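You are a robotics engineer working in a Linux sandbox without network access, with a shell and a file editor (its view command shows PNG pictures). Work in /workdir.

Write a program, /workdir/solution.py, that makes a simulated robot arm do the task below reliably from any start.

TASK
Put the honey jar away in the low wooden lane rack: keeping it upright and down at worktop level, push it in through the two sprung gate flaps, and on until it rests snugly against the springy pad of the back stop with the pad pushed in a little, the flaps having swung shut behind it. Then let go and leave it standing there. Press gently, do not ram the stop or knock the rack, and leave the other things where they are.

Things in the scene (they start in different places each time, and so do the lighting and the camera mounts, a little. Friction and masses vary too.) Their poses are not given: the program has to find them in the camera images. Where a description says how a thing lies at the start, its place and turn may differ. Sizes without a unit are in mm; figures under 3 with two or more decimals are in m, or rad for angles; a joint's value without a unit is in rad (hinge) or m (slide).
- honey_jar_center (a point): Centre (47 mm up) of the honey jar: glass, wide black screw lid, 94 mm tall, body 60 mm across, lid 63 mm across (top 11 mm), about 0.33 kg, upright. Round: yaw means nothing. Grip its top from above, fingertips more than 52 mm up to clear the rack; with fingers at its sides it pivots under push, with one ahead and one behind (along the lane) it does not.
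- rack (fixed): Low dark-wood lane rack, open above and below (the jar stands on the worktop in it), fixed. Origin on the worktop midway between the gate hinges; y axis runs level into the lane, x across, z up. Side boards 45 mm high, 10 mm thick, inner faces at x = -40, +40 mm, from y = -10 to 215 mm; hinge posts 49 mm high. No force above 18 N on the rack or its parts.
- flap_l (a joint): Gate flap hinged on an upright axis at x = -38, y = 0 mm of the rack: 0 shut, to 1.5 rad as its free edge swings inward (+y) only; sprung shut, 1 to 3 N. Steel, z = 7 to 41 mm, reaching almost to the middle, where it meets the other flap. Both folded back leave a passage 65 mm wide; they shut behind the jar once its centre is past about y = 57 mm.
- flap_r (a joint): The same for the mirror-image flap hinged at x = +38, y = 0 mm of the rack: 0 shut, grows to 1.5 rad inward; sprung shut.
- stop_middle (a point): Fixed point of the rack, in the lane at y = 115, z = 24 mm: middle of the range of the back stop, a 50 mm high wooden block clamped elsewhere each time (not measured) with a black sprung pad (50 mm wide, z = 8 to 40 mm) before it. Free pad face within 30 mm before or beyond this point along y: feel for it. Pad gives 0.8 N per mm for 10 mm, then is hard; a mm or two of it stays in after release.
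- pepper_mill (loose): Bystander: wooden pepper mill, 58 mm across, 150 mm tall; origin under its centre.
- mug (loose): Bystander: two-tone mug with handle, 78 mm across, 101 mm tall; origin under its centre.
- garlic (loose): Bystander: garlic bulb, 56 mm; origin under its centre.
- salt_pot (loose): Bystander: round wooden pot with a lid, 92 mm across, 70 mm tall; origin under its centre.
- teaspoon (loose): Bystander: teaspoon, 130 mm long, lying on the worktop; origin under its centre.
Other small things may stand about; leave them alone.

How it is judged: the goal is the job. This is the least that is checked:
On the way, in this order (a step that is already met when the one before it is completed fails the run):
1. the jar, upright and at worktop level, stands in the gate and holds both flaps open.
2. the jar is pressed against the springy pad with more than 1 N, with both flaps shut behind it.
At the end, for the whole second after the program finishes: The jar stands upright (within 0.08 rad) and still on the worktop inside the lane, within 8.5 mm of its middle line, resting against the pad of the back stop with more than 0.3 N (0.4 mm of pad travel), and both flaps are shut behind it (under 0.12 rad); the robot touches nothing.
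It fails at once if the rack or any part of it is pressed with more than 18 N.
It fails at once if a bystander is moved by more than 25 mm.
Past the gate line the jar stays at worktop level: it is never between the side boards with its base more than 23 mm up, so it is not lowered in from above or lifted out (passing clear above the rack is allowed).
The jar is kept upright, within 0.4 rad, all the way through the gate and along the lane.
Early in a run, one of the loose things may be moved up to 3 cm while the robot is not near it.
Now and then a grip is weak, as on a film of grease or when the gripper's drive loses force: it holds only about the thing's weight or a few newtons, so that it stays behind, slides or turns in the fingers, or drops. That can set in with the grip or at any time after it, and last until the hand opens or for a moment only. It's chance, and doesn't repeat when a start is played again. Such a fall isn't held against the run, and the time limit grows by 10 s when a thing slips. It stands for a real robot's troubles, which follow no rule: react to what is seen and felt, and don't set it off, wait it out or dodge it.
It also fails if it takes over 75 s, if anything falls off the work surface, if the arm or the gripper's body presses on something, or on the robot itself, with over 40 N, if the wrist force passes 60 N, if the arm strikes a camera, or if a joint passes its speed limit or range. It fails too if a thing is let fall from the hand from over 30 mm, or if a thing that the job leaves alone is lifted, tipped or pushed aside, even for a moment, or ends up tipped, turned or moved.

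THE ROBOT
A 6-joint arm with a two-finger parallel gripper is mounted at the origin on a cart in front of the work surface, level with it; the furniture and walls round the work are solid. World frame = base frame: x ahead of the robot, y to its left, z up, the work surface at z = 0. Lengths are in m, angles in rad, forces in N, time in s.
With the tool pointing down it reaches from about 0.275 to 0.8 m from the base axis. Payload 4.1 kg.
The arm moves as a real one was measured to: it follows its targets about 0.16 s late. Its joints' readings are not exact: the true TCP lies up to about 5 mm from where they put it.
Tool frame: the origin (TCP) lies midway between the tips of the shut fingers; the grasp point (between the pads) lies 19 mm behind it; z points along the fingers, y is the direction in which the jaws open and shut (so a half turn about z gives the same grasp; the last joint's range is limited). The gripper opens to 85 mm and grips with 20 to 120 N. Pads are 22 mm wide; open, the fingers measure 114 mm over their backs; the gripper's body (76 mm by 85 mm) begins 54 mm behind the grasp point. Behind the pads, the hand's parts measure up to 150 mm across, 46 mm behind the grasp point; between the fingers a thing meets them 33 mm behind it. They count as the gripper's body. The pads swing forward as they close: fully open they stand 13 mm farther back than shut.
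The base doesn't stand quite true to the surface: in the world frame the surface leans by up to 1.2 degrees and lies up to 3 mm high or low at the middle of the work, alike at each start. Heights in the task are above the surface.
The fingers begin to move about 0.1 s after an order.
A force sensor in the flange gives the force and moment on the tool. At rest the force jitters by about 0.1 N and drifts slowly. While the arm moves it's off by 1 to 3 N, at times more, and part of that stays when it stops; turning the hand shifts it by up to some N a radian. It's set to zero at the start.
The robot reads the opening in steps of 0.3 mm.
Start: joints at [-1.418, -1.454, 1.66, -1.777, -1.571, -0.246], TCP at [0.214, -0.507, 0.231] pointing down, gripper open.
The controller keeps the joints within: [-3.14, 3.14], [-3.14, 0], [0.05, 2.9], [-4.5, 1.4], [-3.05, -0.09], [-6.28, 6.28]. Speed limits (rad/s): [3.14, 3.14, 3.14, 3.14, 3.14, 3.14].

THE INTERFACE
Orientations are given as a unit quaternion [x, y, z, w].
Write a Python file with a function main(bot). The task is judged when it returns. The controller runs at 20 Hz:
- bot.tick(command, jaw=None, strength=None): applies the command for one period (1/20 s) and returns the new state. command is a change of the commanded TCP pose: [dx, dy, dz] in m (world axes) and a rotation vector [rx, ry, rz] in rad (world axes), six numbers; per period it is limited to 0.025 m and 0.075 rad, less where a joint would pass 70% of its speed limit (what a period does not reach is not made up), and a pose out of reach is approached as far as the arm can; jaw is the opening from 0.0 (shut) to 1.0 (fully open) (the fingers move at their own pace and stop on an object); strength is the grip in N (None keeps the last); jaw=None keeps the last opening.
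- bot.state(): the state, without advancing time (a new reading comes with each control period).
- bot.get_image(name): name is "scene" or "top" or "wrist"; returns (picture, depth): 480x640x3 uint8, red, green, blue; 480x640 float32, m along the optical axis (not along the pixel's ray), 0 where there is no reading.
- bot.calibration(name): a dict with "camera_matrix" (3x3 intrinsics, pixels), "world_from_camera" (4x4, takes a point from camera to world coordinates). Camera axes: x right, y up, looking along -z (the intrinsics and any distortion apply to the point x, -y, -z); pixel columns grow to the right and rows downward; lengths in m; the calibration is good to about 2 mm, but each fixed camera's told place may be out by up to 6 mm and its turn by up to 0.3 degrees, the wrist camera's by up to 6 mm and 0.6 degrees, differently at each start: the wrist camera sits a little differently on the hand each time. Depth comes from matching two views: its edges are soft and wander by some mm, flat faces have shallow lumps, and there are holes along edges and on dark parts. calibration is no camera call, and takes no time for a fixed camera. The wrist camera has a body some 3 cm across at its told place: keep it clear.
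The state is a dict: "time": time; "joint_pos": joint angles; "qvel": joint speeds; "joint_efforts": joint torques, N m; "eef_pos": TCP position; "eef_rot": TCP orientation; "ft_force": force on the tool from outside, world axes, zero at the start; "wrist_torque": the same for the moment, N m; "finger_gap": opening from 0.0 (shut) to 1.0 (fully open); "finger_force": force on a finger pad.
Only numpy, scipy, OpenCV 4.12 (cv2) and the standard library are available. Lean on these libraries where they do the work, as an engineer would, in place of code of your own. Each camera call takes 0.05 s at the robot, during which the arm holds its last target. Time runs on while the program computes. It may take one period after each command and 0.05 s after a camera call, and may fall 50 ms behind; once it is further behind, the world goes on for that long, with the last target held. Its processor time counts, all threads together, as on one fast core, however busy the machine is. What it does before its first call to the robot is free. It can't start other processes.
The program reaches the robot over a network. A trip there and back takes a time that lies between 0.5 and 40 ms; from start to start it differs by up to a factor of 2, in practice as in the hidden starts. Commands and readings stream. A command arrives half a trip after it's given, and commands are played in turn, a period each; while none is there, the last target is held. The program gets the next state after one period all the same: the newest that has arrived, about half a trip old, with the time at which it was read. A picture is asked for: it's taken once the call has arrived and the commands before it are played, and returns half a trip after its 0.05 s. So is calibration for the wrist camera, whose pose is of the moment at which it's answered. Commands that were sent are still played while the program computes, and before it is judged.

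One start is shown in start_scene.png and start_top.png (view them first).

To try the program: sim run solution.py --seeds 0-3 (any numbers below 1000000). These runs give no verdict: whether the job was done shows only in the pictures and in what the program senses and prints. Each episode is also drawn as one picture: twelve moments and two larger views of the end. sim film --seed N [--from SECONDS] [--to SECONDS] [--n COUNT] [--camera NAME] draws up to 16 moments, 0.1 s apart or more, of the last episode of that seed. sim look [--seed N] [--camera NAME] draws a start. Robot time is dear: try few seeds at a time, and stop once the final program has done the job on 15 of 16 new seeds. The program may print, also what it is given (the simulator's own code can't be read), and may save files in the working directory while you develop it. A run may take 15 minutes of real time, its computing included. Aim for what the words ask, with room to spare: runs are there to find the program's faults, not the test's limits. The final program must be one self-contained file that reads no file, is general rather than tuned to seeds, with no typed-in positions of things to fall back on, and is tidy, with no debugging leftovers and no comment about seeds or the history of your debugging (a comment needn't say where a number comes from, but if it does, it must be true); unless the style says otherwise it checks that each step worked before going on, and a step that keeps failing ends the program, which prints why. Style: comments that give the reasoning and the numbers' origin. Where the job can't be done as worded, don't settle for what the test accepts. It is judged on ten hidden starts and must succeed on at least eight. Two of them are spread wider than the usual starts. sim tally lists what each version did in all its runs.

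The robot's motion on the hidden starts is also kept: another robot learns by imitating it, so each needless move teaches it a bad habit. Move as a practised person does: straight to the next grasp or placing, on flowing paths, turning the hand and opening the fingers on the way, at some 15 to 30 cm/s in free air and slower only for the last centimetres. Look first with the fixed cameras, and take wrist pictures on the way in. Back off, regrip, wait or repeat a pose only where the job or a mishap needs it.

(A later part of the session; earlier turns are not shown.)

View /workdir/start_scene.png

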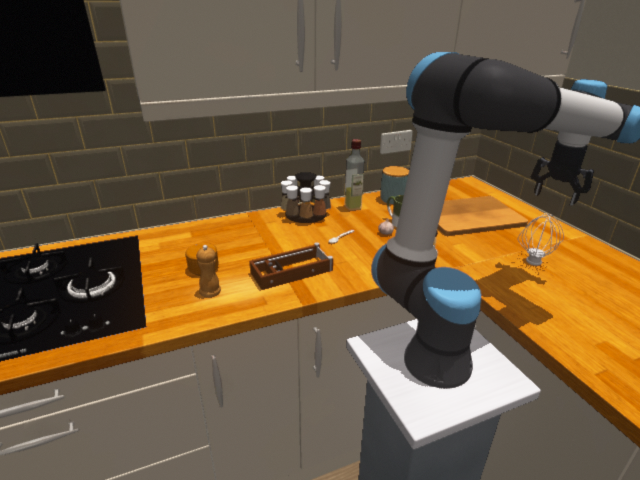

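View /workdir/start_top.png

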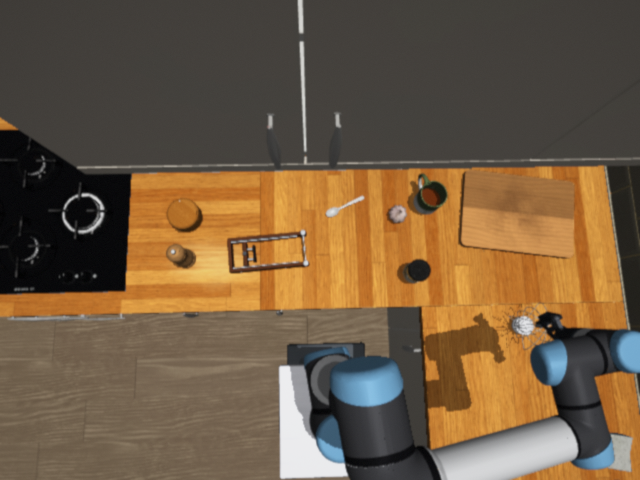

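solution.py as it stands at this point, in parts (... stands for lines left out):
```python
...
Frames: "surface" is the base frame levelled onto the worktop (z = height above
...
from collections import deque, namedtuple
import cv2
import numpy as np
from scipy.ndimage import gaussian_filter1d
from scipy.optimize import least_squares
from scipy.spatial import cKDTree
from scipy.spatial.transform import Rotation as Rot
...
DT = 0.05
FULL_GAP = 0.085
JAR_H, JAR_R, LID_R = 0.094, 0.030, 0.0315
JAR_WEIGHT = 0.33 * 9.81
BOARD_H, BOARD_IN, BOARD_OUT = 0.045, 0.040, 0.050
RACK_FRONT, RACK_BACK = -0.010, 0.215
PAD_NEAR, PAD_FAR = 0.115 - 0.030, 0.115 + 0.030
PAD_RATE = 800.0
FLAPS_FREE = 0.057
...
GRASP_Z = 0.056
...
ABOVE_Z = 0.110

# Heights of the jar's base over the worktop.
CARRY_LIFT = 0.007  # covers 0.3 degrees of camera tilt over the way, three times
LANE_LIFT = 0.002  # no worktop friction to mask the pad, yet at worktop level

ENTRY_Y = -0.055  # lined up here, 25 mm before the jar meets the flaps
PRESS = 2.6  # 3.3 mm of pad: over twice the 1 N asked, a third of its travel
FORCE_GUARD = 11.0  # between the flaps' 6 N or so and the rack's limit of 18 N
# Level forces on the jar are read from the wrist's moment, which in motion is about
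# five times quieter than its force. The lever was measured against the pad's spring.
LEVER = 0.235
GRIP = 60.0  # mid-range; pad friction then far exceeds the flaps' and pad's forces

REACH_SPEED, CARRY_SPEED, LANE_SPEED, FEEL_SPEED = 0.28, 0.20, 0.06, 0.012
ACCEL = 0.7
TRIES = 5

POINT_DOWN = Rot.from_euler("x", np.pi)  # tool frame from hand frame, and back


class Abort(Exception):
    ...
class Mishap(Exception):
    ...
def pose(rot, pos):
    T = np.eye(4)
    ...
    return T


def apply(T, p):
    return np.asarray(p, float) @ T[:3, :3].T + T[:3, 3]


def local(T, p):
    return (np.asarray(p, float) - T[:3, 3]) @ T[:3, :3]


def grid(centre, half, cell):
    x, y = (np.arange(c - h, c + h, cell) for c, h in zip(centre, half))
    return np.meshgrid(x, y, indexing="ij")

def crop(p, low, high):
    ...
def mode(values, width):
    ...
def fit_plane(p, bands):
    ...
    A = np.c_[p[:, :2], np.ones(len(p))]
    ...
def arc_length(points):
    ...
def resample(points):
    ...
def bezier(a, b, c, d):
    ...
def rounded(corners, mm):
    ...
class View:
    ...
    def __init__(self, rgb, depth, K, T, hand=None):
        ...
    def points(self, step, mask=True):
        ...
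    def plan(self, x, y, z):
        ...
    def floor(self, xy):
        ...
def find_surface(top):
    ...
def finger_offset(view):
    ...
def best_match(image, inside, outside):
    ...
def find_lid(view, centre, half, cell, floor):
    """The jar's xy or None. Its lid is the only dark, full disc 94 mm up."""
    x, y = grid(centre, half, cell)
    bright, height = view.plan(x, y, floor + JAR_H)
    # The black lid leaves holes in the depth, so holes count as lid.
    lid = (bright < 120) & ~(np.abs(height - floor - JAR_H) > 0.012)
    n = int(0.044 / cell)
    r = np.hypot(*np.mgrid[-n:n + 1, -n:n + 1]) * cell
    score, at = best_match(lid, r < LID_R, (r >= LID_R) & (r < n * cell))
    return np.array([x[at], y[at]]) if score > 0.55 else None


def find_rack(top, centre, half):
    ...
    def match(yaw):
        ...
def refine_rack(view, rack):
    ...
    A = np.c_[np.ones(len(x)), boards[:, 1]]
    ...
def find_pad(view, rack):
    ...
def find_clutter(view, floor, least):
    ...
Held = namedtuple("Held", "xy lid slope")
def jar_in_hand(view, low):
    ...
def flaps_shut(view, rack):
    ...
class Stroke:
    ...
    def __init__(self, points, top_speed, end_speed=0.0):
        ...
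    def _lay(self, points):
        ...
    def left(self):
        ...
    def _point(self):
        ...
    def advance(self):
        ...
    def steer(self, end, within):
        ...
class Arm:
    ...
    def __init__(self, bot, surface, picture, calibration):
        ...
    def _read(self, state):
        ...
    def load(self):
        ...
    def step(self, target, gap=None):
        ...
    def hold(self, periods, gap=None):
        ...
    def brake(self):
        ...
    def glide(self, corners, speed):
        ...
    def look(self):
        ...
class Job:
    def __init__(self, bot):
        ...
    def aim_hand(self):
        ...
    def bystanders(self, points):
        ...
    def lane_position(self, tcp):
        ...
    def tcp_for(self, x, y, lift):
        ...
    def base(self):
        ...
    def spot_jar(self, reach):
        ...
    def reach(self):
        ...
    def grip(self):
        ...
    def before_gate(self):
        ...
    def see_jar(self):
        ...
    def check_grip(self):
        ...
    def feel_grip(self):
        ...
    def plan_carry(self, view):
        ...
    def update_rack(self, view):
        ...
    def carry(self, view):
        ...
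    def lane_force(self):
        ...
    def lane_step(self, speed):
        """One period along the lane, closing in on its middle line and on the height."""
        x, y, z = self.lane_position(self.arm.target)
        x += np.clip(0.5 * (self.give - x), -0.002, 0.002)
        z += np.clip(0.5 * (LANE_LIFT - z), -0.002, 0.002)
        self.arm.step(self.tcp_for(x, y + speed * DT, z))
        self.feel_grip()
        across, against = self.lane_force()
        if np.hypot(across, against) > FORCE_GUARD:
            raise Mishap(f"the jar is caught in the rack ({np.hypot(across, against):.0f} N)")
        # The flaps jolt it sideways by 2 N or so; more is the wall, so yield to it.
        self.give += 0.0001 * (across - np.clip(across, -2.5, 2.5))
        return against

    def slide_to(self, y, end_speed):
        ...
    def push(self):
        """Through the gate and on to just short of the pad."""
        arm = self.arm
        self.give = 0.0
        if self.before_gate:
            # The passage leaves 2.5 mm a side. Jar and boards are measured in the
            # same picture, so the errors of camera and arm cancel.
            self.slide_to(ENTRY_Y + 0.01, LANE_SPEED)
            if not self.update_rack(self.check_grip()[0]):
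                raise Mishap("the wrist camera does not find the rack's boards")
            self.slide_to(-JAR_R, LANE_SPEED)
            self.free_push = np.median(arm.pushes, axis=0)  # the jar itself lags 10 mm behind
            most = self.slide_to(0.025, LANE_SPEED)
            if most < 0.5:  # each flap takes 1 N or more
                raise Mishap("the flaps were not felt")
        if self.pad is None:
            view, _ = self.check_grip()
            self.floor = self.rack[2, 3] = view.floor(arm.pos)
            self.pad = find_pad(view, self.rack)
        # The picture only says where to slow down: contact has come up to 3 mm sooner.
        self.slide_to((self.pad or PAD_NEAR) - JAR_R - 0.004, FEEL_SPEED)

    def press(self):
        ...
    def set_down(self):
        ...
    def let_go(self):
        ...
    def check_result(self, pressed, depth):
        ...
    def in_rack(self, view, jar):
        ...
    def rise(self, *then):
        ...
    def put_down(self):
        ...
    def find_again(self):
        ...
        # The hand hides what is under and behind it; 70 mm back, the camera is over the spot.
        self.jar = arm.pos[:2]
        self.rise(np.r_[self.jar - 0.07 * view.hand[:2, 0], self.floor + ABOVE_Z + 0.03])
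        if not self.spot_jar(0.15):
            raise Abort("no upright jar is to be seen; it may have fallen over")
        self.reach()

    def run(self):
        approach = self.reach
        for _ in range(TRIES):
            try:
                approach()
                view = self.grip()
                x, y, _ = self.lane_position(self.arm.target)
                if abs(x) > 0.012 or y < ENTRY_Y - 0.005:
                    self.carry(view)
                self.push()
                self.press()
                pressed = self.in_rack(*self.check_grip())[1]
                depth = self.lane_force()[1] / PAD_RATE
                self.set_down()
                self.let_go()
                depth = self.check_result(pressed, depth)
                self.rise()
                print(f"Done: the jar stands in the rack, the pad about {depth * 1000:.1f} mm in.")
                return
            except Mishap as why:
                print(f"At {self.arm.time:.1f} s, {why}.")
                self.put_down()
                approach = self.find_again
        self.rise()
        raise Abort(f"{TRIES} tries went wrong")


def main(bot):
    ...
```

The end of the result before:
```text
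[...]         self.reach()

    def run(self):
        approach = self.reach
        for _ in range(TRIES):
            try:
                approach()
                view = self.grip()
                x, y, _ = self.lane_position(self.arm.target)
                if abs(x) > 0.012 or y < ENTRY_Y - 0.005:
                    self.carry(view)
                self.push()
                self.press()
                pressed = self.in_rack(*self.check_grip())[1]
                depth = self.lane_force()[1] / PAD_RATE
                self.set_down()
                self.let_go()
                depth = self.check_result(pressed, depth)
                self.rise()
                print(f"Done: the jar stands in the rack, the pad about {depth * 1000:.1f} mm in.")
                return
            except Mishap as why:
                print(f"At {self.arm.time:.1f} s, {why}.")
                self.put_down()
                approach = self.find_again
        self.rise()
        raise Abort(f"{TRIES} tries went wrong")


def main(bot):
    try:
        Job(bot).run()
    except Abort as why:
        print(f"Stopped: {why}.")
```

```bash
cd /workdir; cat > mg.py <<'E'
import glob,pickle
exec(open('solution.py').read())
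np.set_printoptions(precision=2,suppress=True,legacy='1.25')
H=lambda s:pose(Rot.from_quat(s['eef_rot']),s['eef_pos'])
bm=best_match;SC=[]
def best_match(*a):
    r=bm(*a);SC.append(r[0]);return r
for f in sorted(glob.glob('data/d_*')):
    d=pickle.load(open(f,'rb'));c=d['cal'][0];i=d['im'][0];top=View(i['p'],i['z'],c['camera_matrix'],c['world_from_camera']);S=find_surface(top);Si=np.linalg.inv(S);top.T=Si@top.T
    j=find_lid(top,(.5,0),(.3,.65),.002,0);s0=SC[-1];r=find_rack(top,(.5,0),(.3,.65));rs=max(SC[-9:])
    c=d['cal'][1];K=c['camera_matrix'];X=np.linalg.inv(H(c['st']))@c['world_from_camera']
    out=[np.percentile(top.plan(*grid(j,(.018,.018),.002),JAR_H)[0],90)];sc=[]
    for i in d['im'][2:4]:
        v=View(i['p'],i['z'],K,Si@H(i['before'])@X);fl=v.floor(j);k=find_lid(v,j,(.095,.095),.001,fl);sc.append(SC[-1]);out.append(np.percentile(v.plan(*grid(k,(.018,.018),.002),fl+JAR_H)[0],90))
    L=d['log'];y=np.array([local(S@r,l['eef_pos'])[1] for l in L]);T=np.array([l['wrist_torque'][:2] for l in L]);m=(y>-.035)&(y<.04);b=np.median(T[(y>-.07)&(y<-.045)],0);F=np.linalg.norm(T-b,axis=1)/LEVER
    i=min(d['im'][4:],key=lambda i:abs(local(S@r,i['before']['eef_pos'])[1]-.02));v=View(i['p'],i['z'],K,Si@H(i['before'])@X);r[2,3]=v.floor(i['before']['eef_pos'])
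    p=crop(local(r,v.points(2)),(-.018,.06,.013),(.018,.19,.035));a=mode(p[:,1],.003);b2=mode(p[abs(p[:,1]-a[0])>.012,1],.003)
    print(f[7:13],'lid',np.array([s0]+sc),'V',out,'rack %.2f'%rs,'gateF',np.sort(F[m])[-4:],'pad %.3f %d / %.3f %d'%(*a,*b2))
E
python3 mg.py
```

```text
267030 lid [0.84 0.95 0.92] V [32.0, 77.0, 76.0] rack 0.89 gateF [5.13 5.3  5.43 6.61] pad 0.142 357 / 0.119 310
268324 lid [0.88 0.95 0.95] V [35.0, 67.0, 57.0] rack 0.96 gateF [5.58 5.73 5.89 5.94] pad 0.160 339 / 0.137 295
269417 lid [0.85 0.95 0.95] V [36.0, 60.0, 40.0] rack 0.94 gateF [5.23 5.34 5.8  6.84] pad 0.103 250 / 0.080 143
270459 lid [0.83 0.94 0.94] V [28.0, 55.0, 53.0] rack 0.97 gateF [5.55 5.57 5.62 5.67] pad 0.111 250 / 0.088 184
273994 lid [0.78 0.95 0.94] V [34.0, 59.0, 37.0] rack 0.96 gateF [5.38 5.71 6.06 9.44] pad 0.126 270 / 0.103 167
277192 lid [0.82 0.95 0.95] V [56.0, 48.0, 44.0] rack 0.92 gateF [5.29 6.17 6.8  8.52] pad 0.141 319 / 0.164 317
279070 lid [0.85 0.95 0.94] V [30.0, 63.0, 54.0] rack 0.89 gateF [4.97 5.02 5.78 6.33] pad 0.132 352 / 0.110 273
282012 lid [0.81 0.95 0.91] V [49.0, 51.0, 33.0] rack 0.93 gateF [5.15 5.35 5.66 6.49] pad 0.136 320 / 0.113 261
292923 lid [0.81 0.95 0.94] V [29.0, 72.90000000000003, 67.0] rack 0.94 gateF [5.01 5.23 5.55 5.64] pad 0.118 283 / 0.095 219
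293128 lid [0.8  0.96 0.96] V [28.0, 57.0, 52.0] rack 0.97 gateF [4.29 4.83 5.35 5.76] pad 0.132 315 / 0.154 312
293262 lid [0.83 0.96 0.95] V [49.0, 74.0, 55.0] rack 0.91 gateF [5.39 5.79 6.4  7.05] pad 0.109 219 / 0.086 179
294257 lid [0.91 0.95 0.96] V [26.0, 56.0, 32.0] rack 0.97 gateF [4.45 5.01 5.35 5.42] pad 0.123 274 / 0.100 221
294342 lid [0.88 0.95 0.94] V [30.0, 70.0, 67.0] rack 0.95 gateF [5.32 5.81 6.22 6.34] pad 0.114 256 / 0.091 168
295127 lid [0.85 0.95 0.95] V [34.0, 61.0, 58.0] rack 0.88 gateF [5.28 5.45 5.73 6.01] pad 0.146 334 / 0.123 203
```

```bash
cd /workdir; python3 - <<'E'
s=open('solution.py').read()
def rep(a,b):
    global s
    assert s.count(a)==1,(a,s.count(a)); s=s.replace(a,b)
rep('''        if np.hypot(across, against) > FORCE_GUARD:
            raise Mishap(f"the jar is caught in the rack ({np.hypot(across, against):.0f} N)")
''','''        # Over two periods, as a flap's jolt lasts only one.
        strain = np.linalg.norm((self.arm.pushes[-1] + self.arm.pushes[-2]) / 2 - self.free_push)
        if strain > FORCE_GUARD:
            raise Mishap(f"the jar is caught in the rack ({strain:.0f} N)")
''')
rep("(bright < 120)","(bright < 140)")
rep("# The picture only says where to slow down: contact has come up to 3 mm sooner.","# The picture only says where to slow down, for it can be 3 mm out.")
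rep("between the flaps' 6 N or so and the rack's limit of 18 N","between the flaps' measured 5 to 7 N and the rack's limit of 18 N")
rep('''def local(T, p):
''','''def local(T, p):
    """The inverse of apply: p as the frame T sees it."""
''')
rep('''    def run(self):
''','''    def run(self):
        """Each try takes the job up from wherever the jar then stands."""
''')
rep('''REACH_SPEED, CARRY_SPEED, LANE_SPEED, FEEL_SPEED =''','''# Brisk in free air. At FEEL_SPEED the arm's lag overruns by 2 mm of the pad's 10.
REACH_SPEED, CARRY_SPEED, LANE_SPEED, FEEL_SPEED =''')
open('solution.py','w').write(s)
E
sim run solution.py --seeds 100-103; sim run solution.py --seeds 104-107
```

```text
seed 100: ran (15.82 s, 0.3 s of it while the program computed)
  peaks (forces smoothed over 0.04 s; joint_speed as a share of its limit): {'wrist_N': 8.64, 'joint_speed': 0.3}
  printed:
    At 6.1 s, the jar slipped: 1.2 mm down, 1.1 mm aside, 0.01 rad of tilt.
    Done: the jar stands in the rack, the pad about 1.1 mm in.
seed 101: ran (11.81 s, 0.24 s of it while the program computed)
  peaks (forces smoothed over 0.04 s; joint_speed as a share of its limit): {'wrist_N': 8.41, 'joint_speed': 0.3}
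  printed:
    Done: the jar stands in the rack, the pad about 1.3 mm in.
seed 102: ran (11.69 s, 0.32 s of it while the program computed)
  peaks (forces smoothed over 0.04 s; joint_speed as a share of its limit): {'wrist_N': 8.96, 'joint_speed': 0.31}
  printed:
    Done: the jar stands in the rack, the pad about 1.1 mm in.
seed 103: ran (11.62 s, 0.3 s of it while the program computed)
  peaks (forces smoothed over 0.04 s; joint_speed as a share of its limit): {'wrist_N': 8.6, 'joint_speed': 0.29}
  printed:
    Done: the jar stands in the rack, the pad about 1.4 mm in.
seed 100 drawn, picture: /workdir/pics/film_29_100.png
seed 101 drawn, picture: /workdir/pics/film_29_101.png
seed 102 drawn, picture: /workdir/pics/film_29_102.png
seed 103 drawn, picture: /workdir/pics/film_29_103.png
4 run
seed 104: ran (11.37 s, 0.34 s of it while the program computed)
  peaks (forces smoothed over 0.04 s; joint_speed as a share of its limit): {'wrist_N': 9.27, 'joint_speed': 0.3}
  printed:
    Done: the jar stands in the rack, the pad about 1.7 mm in.
seed 105: ran (11.63 s, 0.37 s of it while the program computed)
  peaks (forces smoothed over 0.04 s; joint_speed as a share of its limit): {'wrist_N': 9.4, 'joint_speed': 0.31}
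  printed:
    Done: the jar stands in the rack, the pad about 1.6 mm in.
seed 106: ran (12.34 s, 0.35 s of it while the program computed)
  peaks (forces smoothed over 0.04 s; joint_speed as a share of its limit): {'wrist_N': 8.78, 'joint_speed': 0.3}
  printed:
    Done: the jar stands in the rack, the pad about 0.9 mm in.
seed 107: ran (11.48 s, 0.32 s of it while the program computed)
  peaks (forces smoothed over 0.04 s; joint_speed as a share of its limit): {'wrist_N': 9.13, 'joint_speed': 0.31}
  printed:
    Done: the jar stands in the rack, the pad about 1.3 mm in.
seed 104 drawn, picture: /workdir/pics/film_33_104.png
seed 105 drawn, picture: /workdir/pics/film_33_105.png
seed 106 drawn, picture: /workdir/pics/film_33_106.png
seed 107 drawn, picture: /workdir/pics/film_33_107.png
4 run
```

```bash
cd /workdir; sim run solution.py --seeds 108-111 | grep -v drawn; sim run solution.py --seeds 112-115 | grep -v drawn; python3 -c "
import cv2,glob,numpy as np
im=[cv2.imread(sorted(glob.glob(f'pics/film_*_{s}.png'))[-1]) for s in range(100,116)]
w=[cv2.resize(i[790:1050,60:560],None,fx=.96,fy=.96) for i in im]
cv2.imwrite('m.png',np.vstack([np.hstack(w[k:k+4]) for k in range(0,16,4)]))
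w=[i[830:990,720:1200] for i in im]
cv2.imwrite('b.png',np.vstack([np.hstack(w[k:k+4]) for k in range(0,16,4)]))"
```

View /workdir/m.png

View /workdir/b.png

```text
seed 108: ran (13.79 s, 0.28 s of it while the program computed)
  peaks (forces smoothed over 0.04 s; joint_speed as a share of its limit): {'wrist_N': 8.15, 'joint_speed': 0.31}
  printed:
    At 8.4 s, the jar slipped: 1.6 mm down, 1.9 mm aside, 0.01 rad of tilt.
    Done: the jar stands in the rack, the pad about 1.6 mm in.
seed 109: ran (11.62 s, 0.32 s of it while the program computed)
  peaks (forces smoothed over 0.04 s; joint_speed as a share of its limit): {'wrist_N': 8.51, 'joint_speed': 0.31}
  printed:
    Done: the jar stands in the rack, the pad about 1.4 mm in.
seed 110: ran (11.91 s, 0.32 s of it while the program computed)
  peaks (forces smoothed over 0.04 s; joint_speed as a share of its limit): {'wrist_N': 8.28, 'joint_speed': 0.29}
  printed:
    Done: the jar stands in the rack, the pad about 1.5 mm in.
seed 111: ran (11.36 s, 0.31 s of it while the program computed)
  peaks (forces smoothed over 0.04 s; joint_speed as a share of its limit): {'wrist_N': 10.45, 'joint_speed': 0.32}
  printed:
    Done: the jar stands in the rack, the pad about 1.3 mm in.
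4 run
seed 112: ran (11.99 s, 0.3 s of it while the program computed)
  peaks (forces smoothed over 0.04 s; joint_speed as a share of its limit): {'wrist_N': 8.2, 'joint_speed': 0.29}
  printed:
    Done: the jar stands in the rack, the pad about 1.4 mm in.
seed 113: ran (11.21 s, 0.33 s of it while the program computed)
  peaks (forces smoothed over 0.04 s; joint_speed as a share of its limit): {'wrist_N': 8.82, 'joint_speed': 0.3}
  printed:
    Done: the jar stands in the rack, the pad about 1.7 mm in.
seed 114: ran (11.25 s, 0.3 s of it while the program computed)
  peaks (forces smoothed over 0.04 s; joint_speed as a share of its limit): {'wrist_N': 8.81, 'joint_speed': 0.29}
  printed:
    Done: the jar stands in the rack, the pad about 1.6 mm in.
seed 115: ran (11.15 s, 0.3 s of it while the program computed)
  peaks (forces smoothed over 0.04 s; joint_speed as a share of its limit): {'wrist_N': 9.23, 'joint_speed': 0.32}
  printed:
    Done: the jar stands in the rack, the pad about 2.0 mm in.
4 run
```

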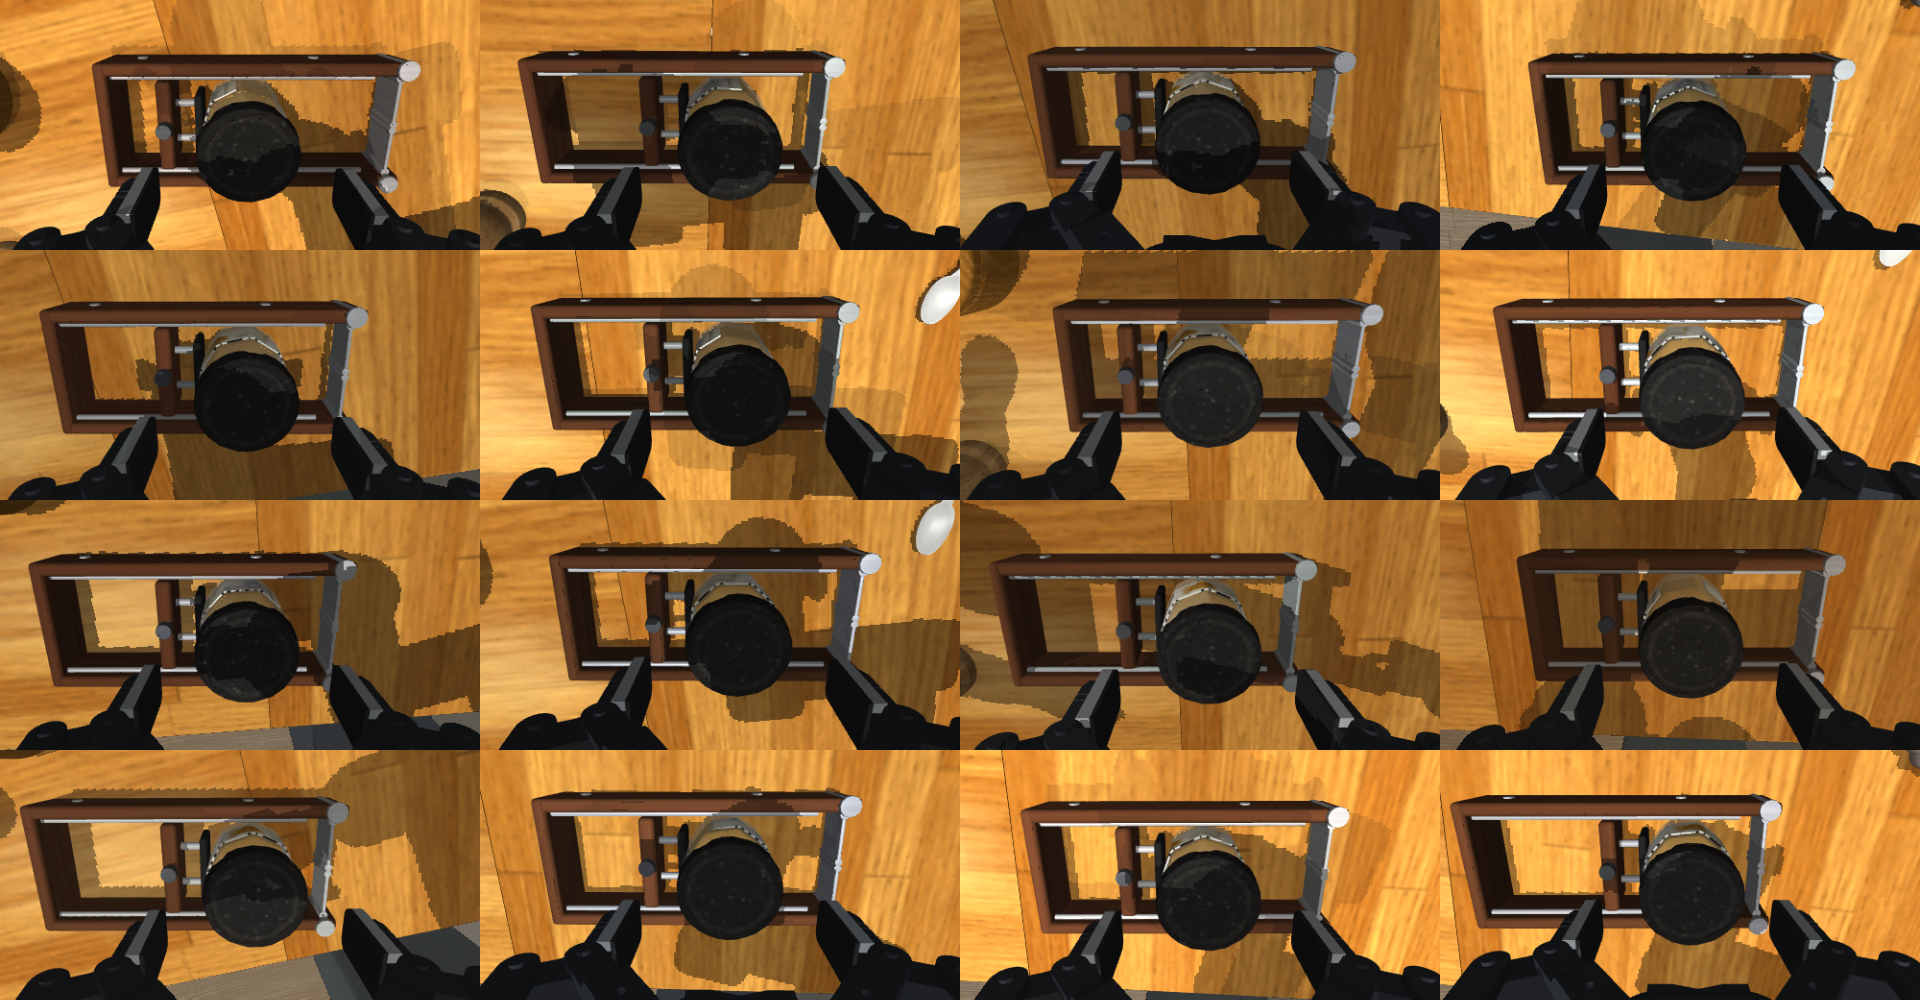

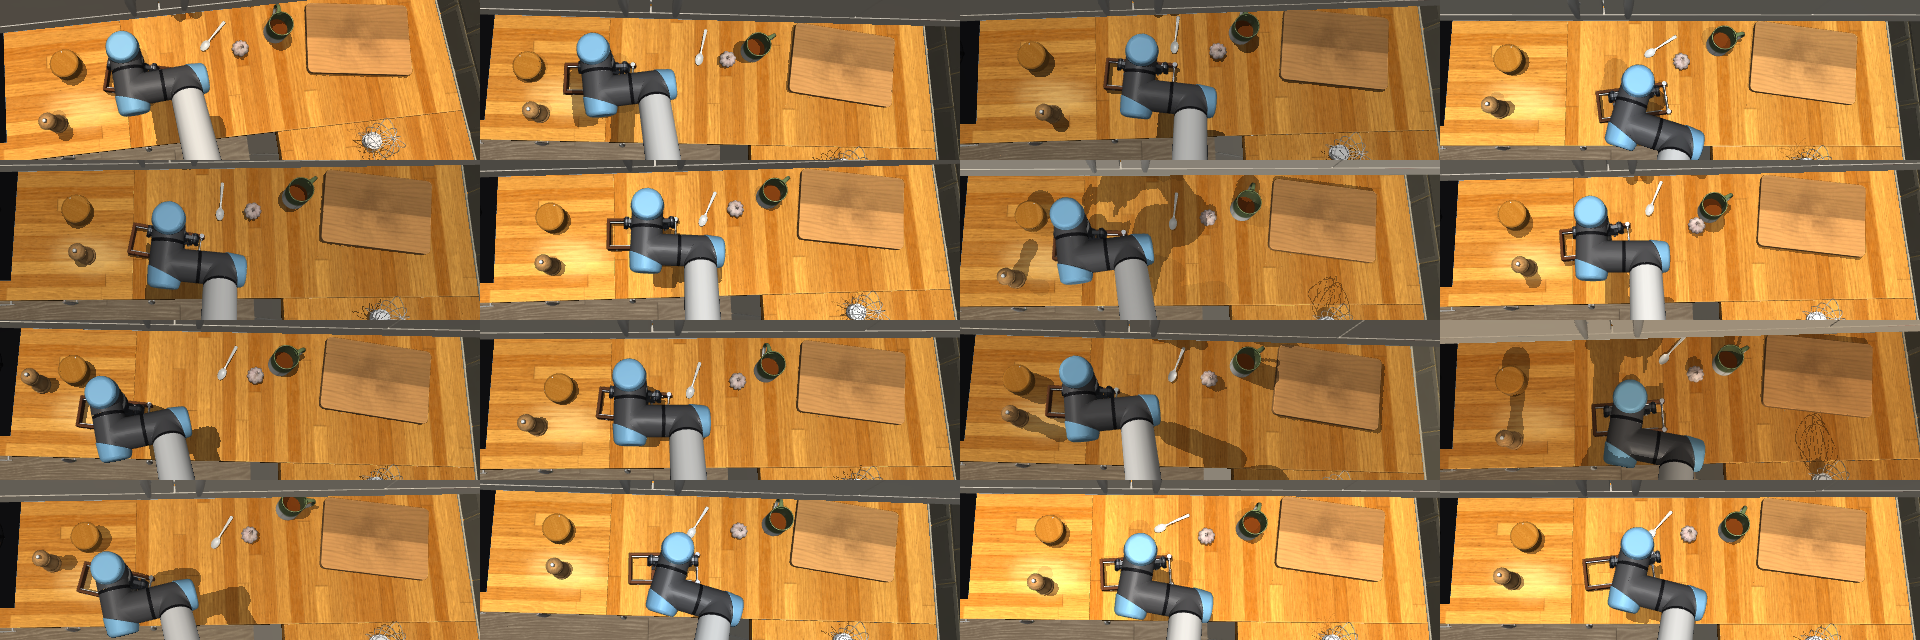

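```bash
cd /workdir; for s in $(seq 100 115); do sim look --seed $s --camera top >/dev/null; done; python3 -c "
import cv2,glob,numpy as np
w=[]
for s in range(100,116):
    e=cv2.imread(sorted(glob.glob(f'pics/film_*_{s}.png'))[-1])[675:1125,600:1200]; a=cv2.resize(cv2.imread(f'pics/look_{s}.png'),(600,450))
    g=lambda i:cv2.GaussianBlur(cv2.cvtColor(i,6),(0,0),.8).astype('f');a,e=g(a),g(e);e*=np.median(a[170:290,130:500])/np.median(e[170:290,130:500])
    w.append(np.clip(np.dstack([a,a,e]),0,255).astype('uint8')[140:350,110:590])
cv2.imwrite('m.png',np.vstack([np.hstack(w[k:k+4]) for k in range(0,16,4)]))"; sim tally solution.py | tail -25; grep -n "print(\|open(\|seed" solution.py
```

View /workdir/m.png

```text
version 1, cap.py: 7 runs, on seeds 0-6; peak wrist force 0 N, highest fall 0 mm, largest shift of a thing to be left alone 0 mm
version 2, e1.py: 1 runs, on seeds 0; peak wrist force 2 N, highest fall 0 mm, largest shift of a thing to be left alone 0 mm
version 3, e2.py: 1 runs, on seeds 2; peak wrist force 11 N, highest fall 0 mm, largest shift of a thing to be left alone 0 mm
version 4, dev.py: 2 runs, on seeds 0-1; peak wrist force 10 N, highest fall 0 mm, largest shift of a thing to be left alone 0 mm
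version 5, dev.py: 4 runs, on seeds 1-4; peak wrist force 11 N, highest fall 0 mm, largest shift of a thing to be left alone 0 mm
version 6, dev.py: 6 runs, on seeds 4-9; peak wrist force 10 N, highest fall 0 mm, largest shift of a thing to be left alone 0 mm
version 7, dev.py: 3 runs, on seeds 10-12; peak wrist force 10 N, highest fall 1 mm, largest shift of a thing to be left alone 0 mm
version 8, dev2.py: 1 runs, on seeds 13; peak wrist force 8 N, highest fall 0 mm, largest shift of a thing to be left alone 0 mm
version 9, solution.py as it stands: 16 runs, on seeds 100-115; peak wrist force 10 N, highest fall 0 mm, largest shift of a thing to be left alone 0 mm
836:                print(f"Done: the jar stands in the rack, the pad about {depth * 1000:.1f} mm in.")
839:                print(f"At {self.arm.time:.1f} s, {why}.")
850:        print(f"Stopped: {why}.")
[ WARN:0@0.032] global loadsave.cpp:275 findDecoder imread_('pics/look_100.png'): can't open/read file: check file path/integrity
Traceback (most recent call last):
  File "<string>", line 5, in <module>
    e=cv2.imread(sorted(glob.glob(f'pics/film_*_{s}.png'))[-1])[675:1125,600:1200]; a=cv2.resize(cv2.imread(f'pics/look_{s}.png'),(600,450))
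                                                                                      ~~~~~~~~~~^^^^^^^^^^^^^^^^^^^^^^^^^^^^^^^^^^^^^^^^^^^^
cv2.error: OpenCV(4.12.0) /io/opencv/modules/imgproc/src/resize.cpp:4208: error: (-215:Assertion failed) !ssize.empty() in function 'resize'
```

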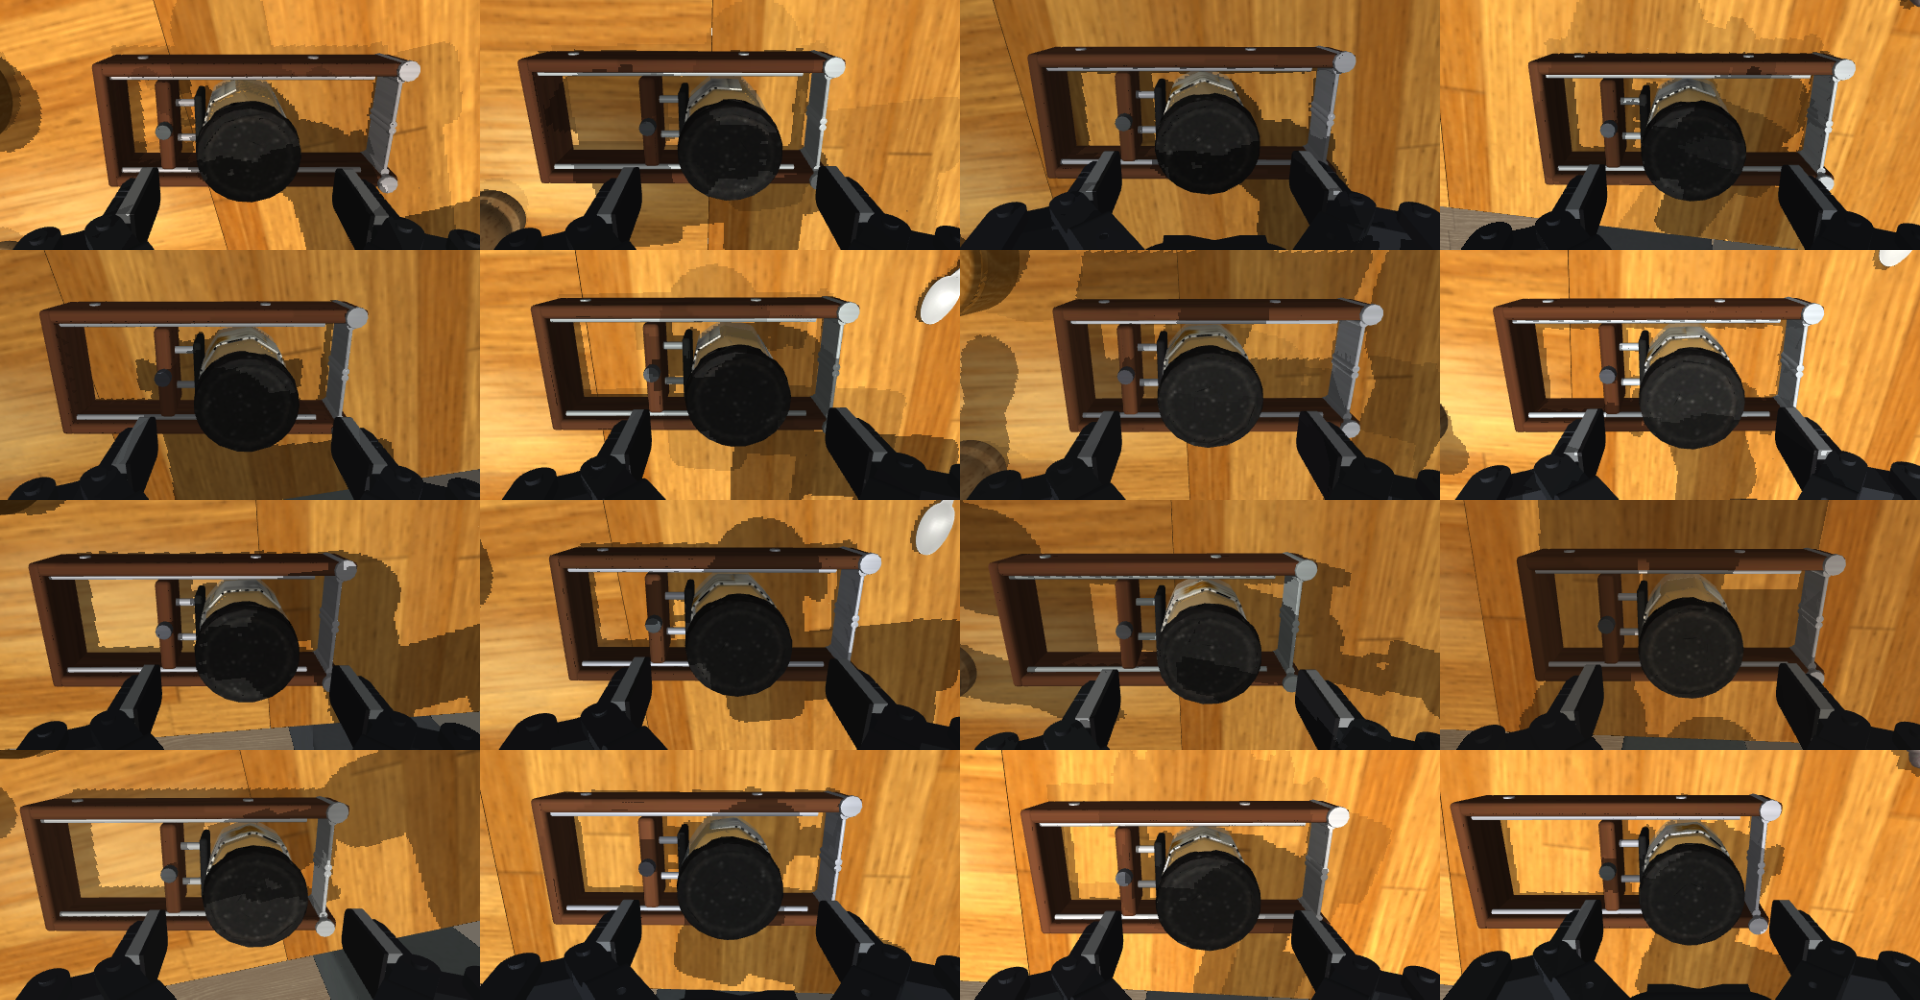

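```bash
cd /workdir; mkdir -p scratch; for f in *.py m.png b.png data; do [ $f != solution.py ] && mv $f scratch/; done; rm -rf __pycache__; ls; sim tally | tail -1
```

```text
pics
scratch
solution.py
start_scene.png
start_top.png
version 9, solution.py as it stands: 16 runs, on seeds 100-115; peak wrist force 10 N, highest fall 0 mm, largest shift of a thing to be left alone 0 mm
```

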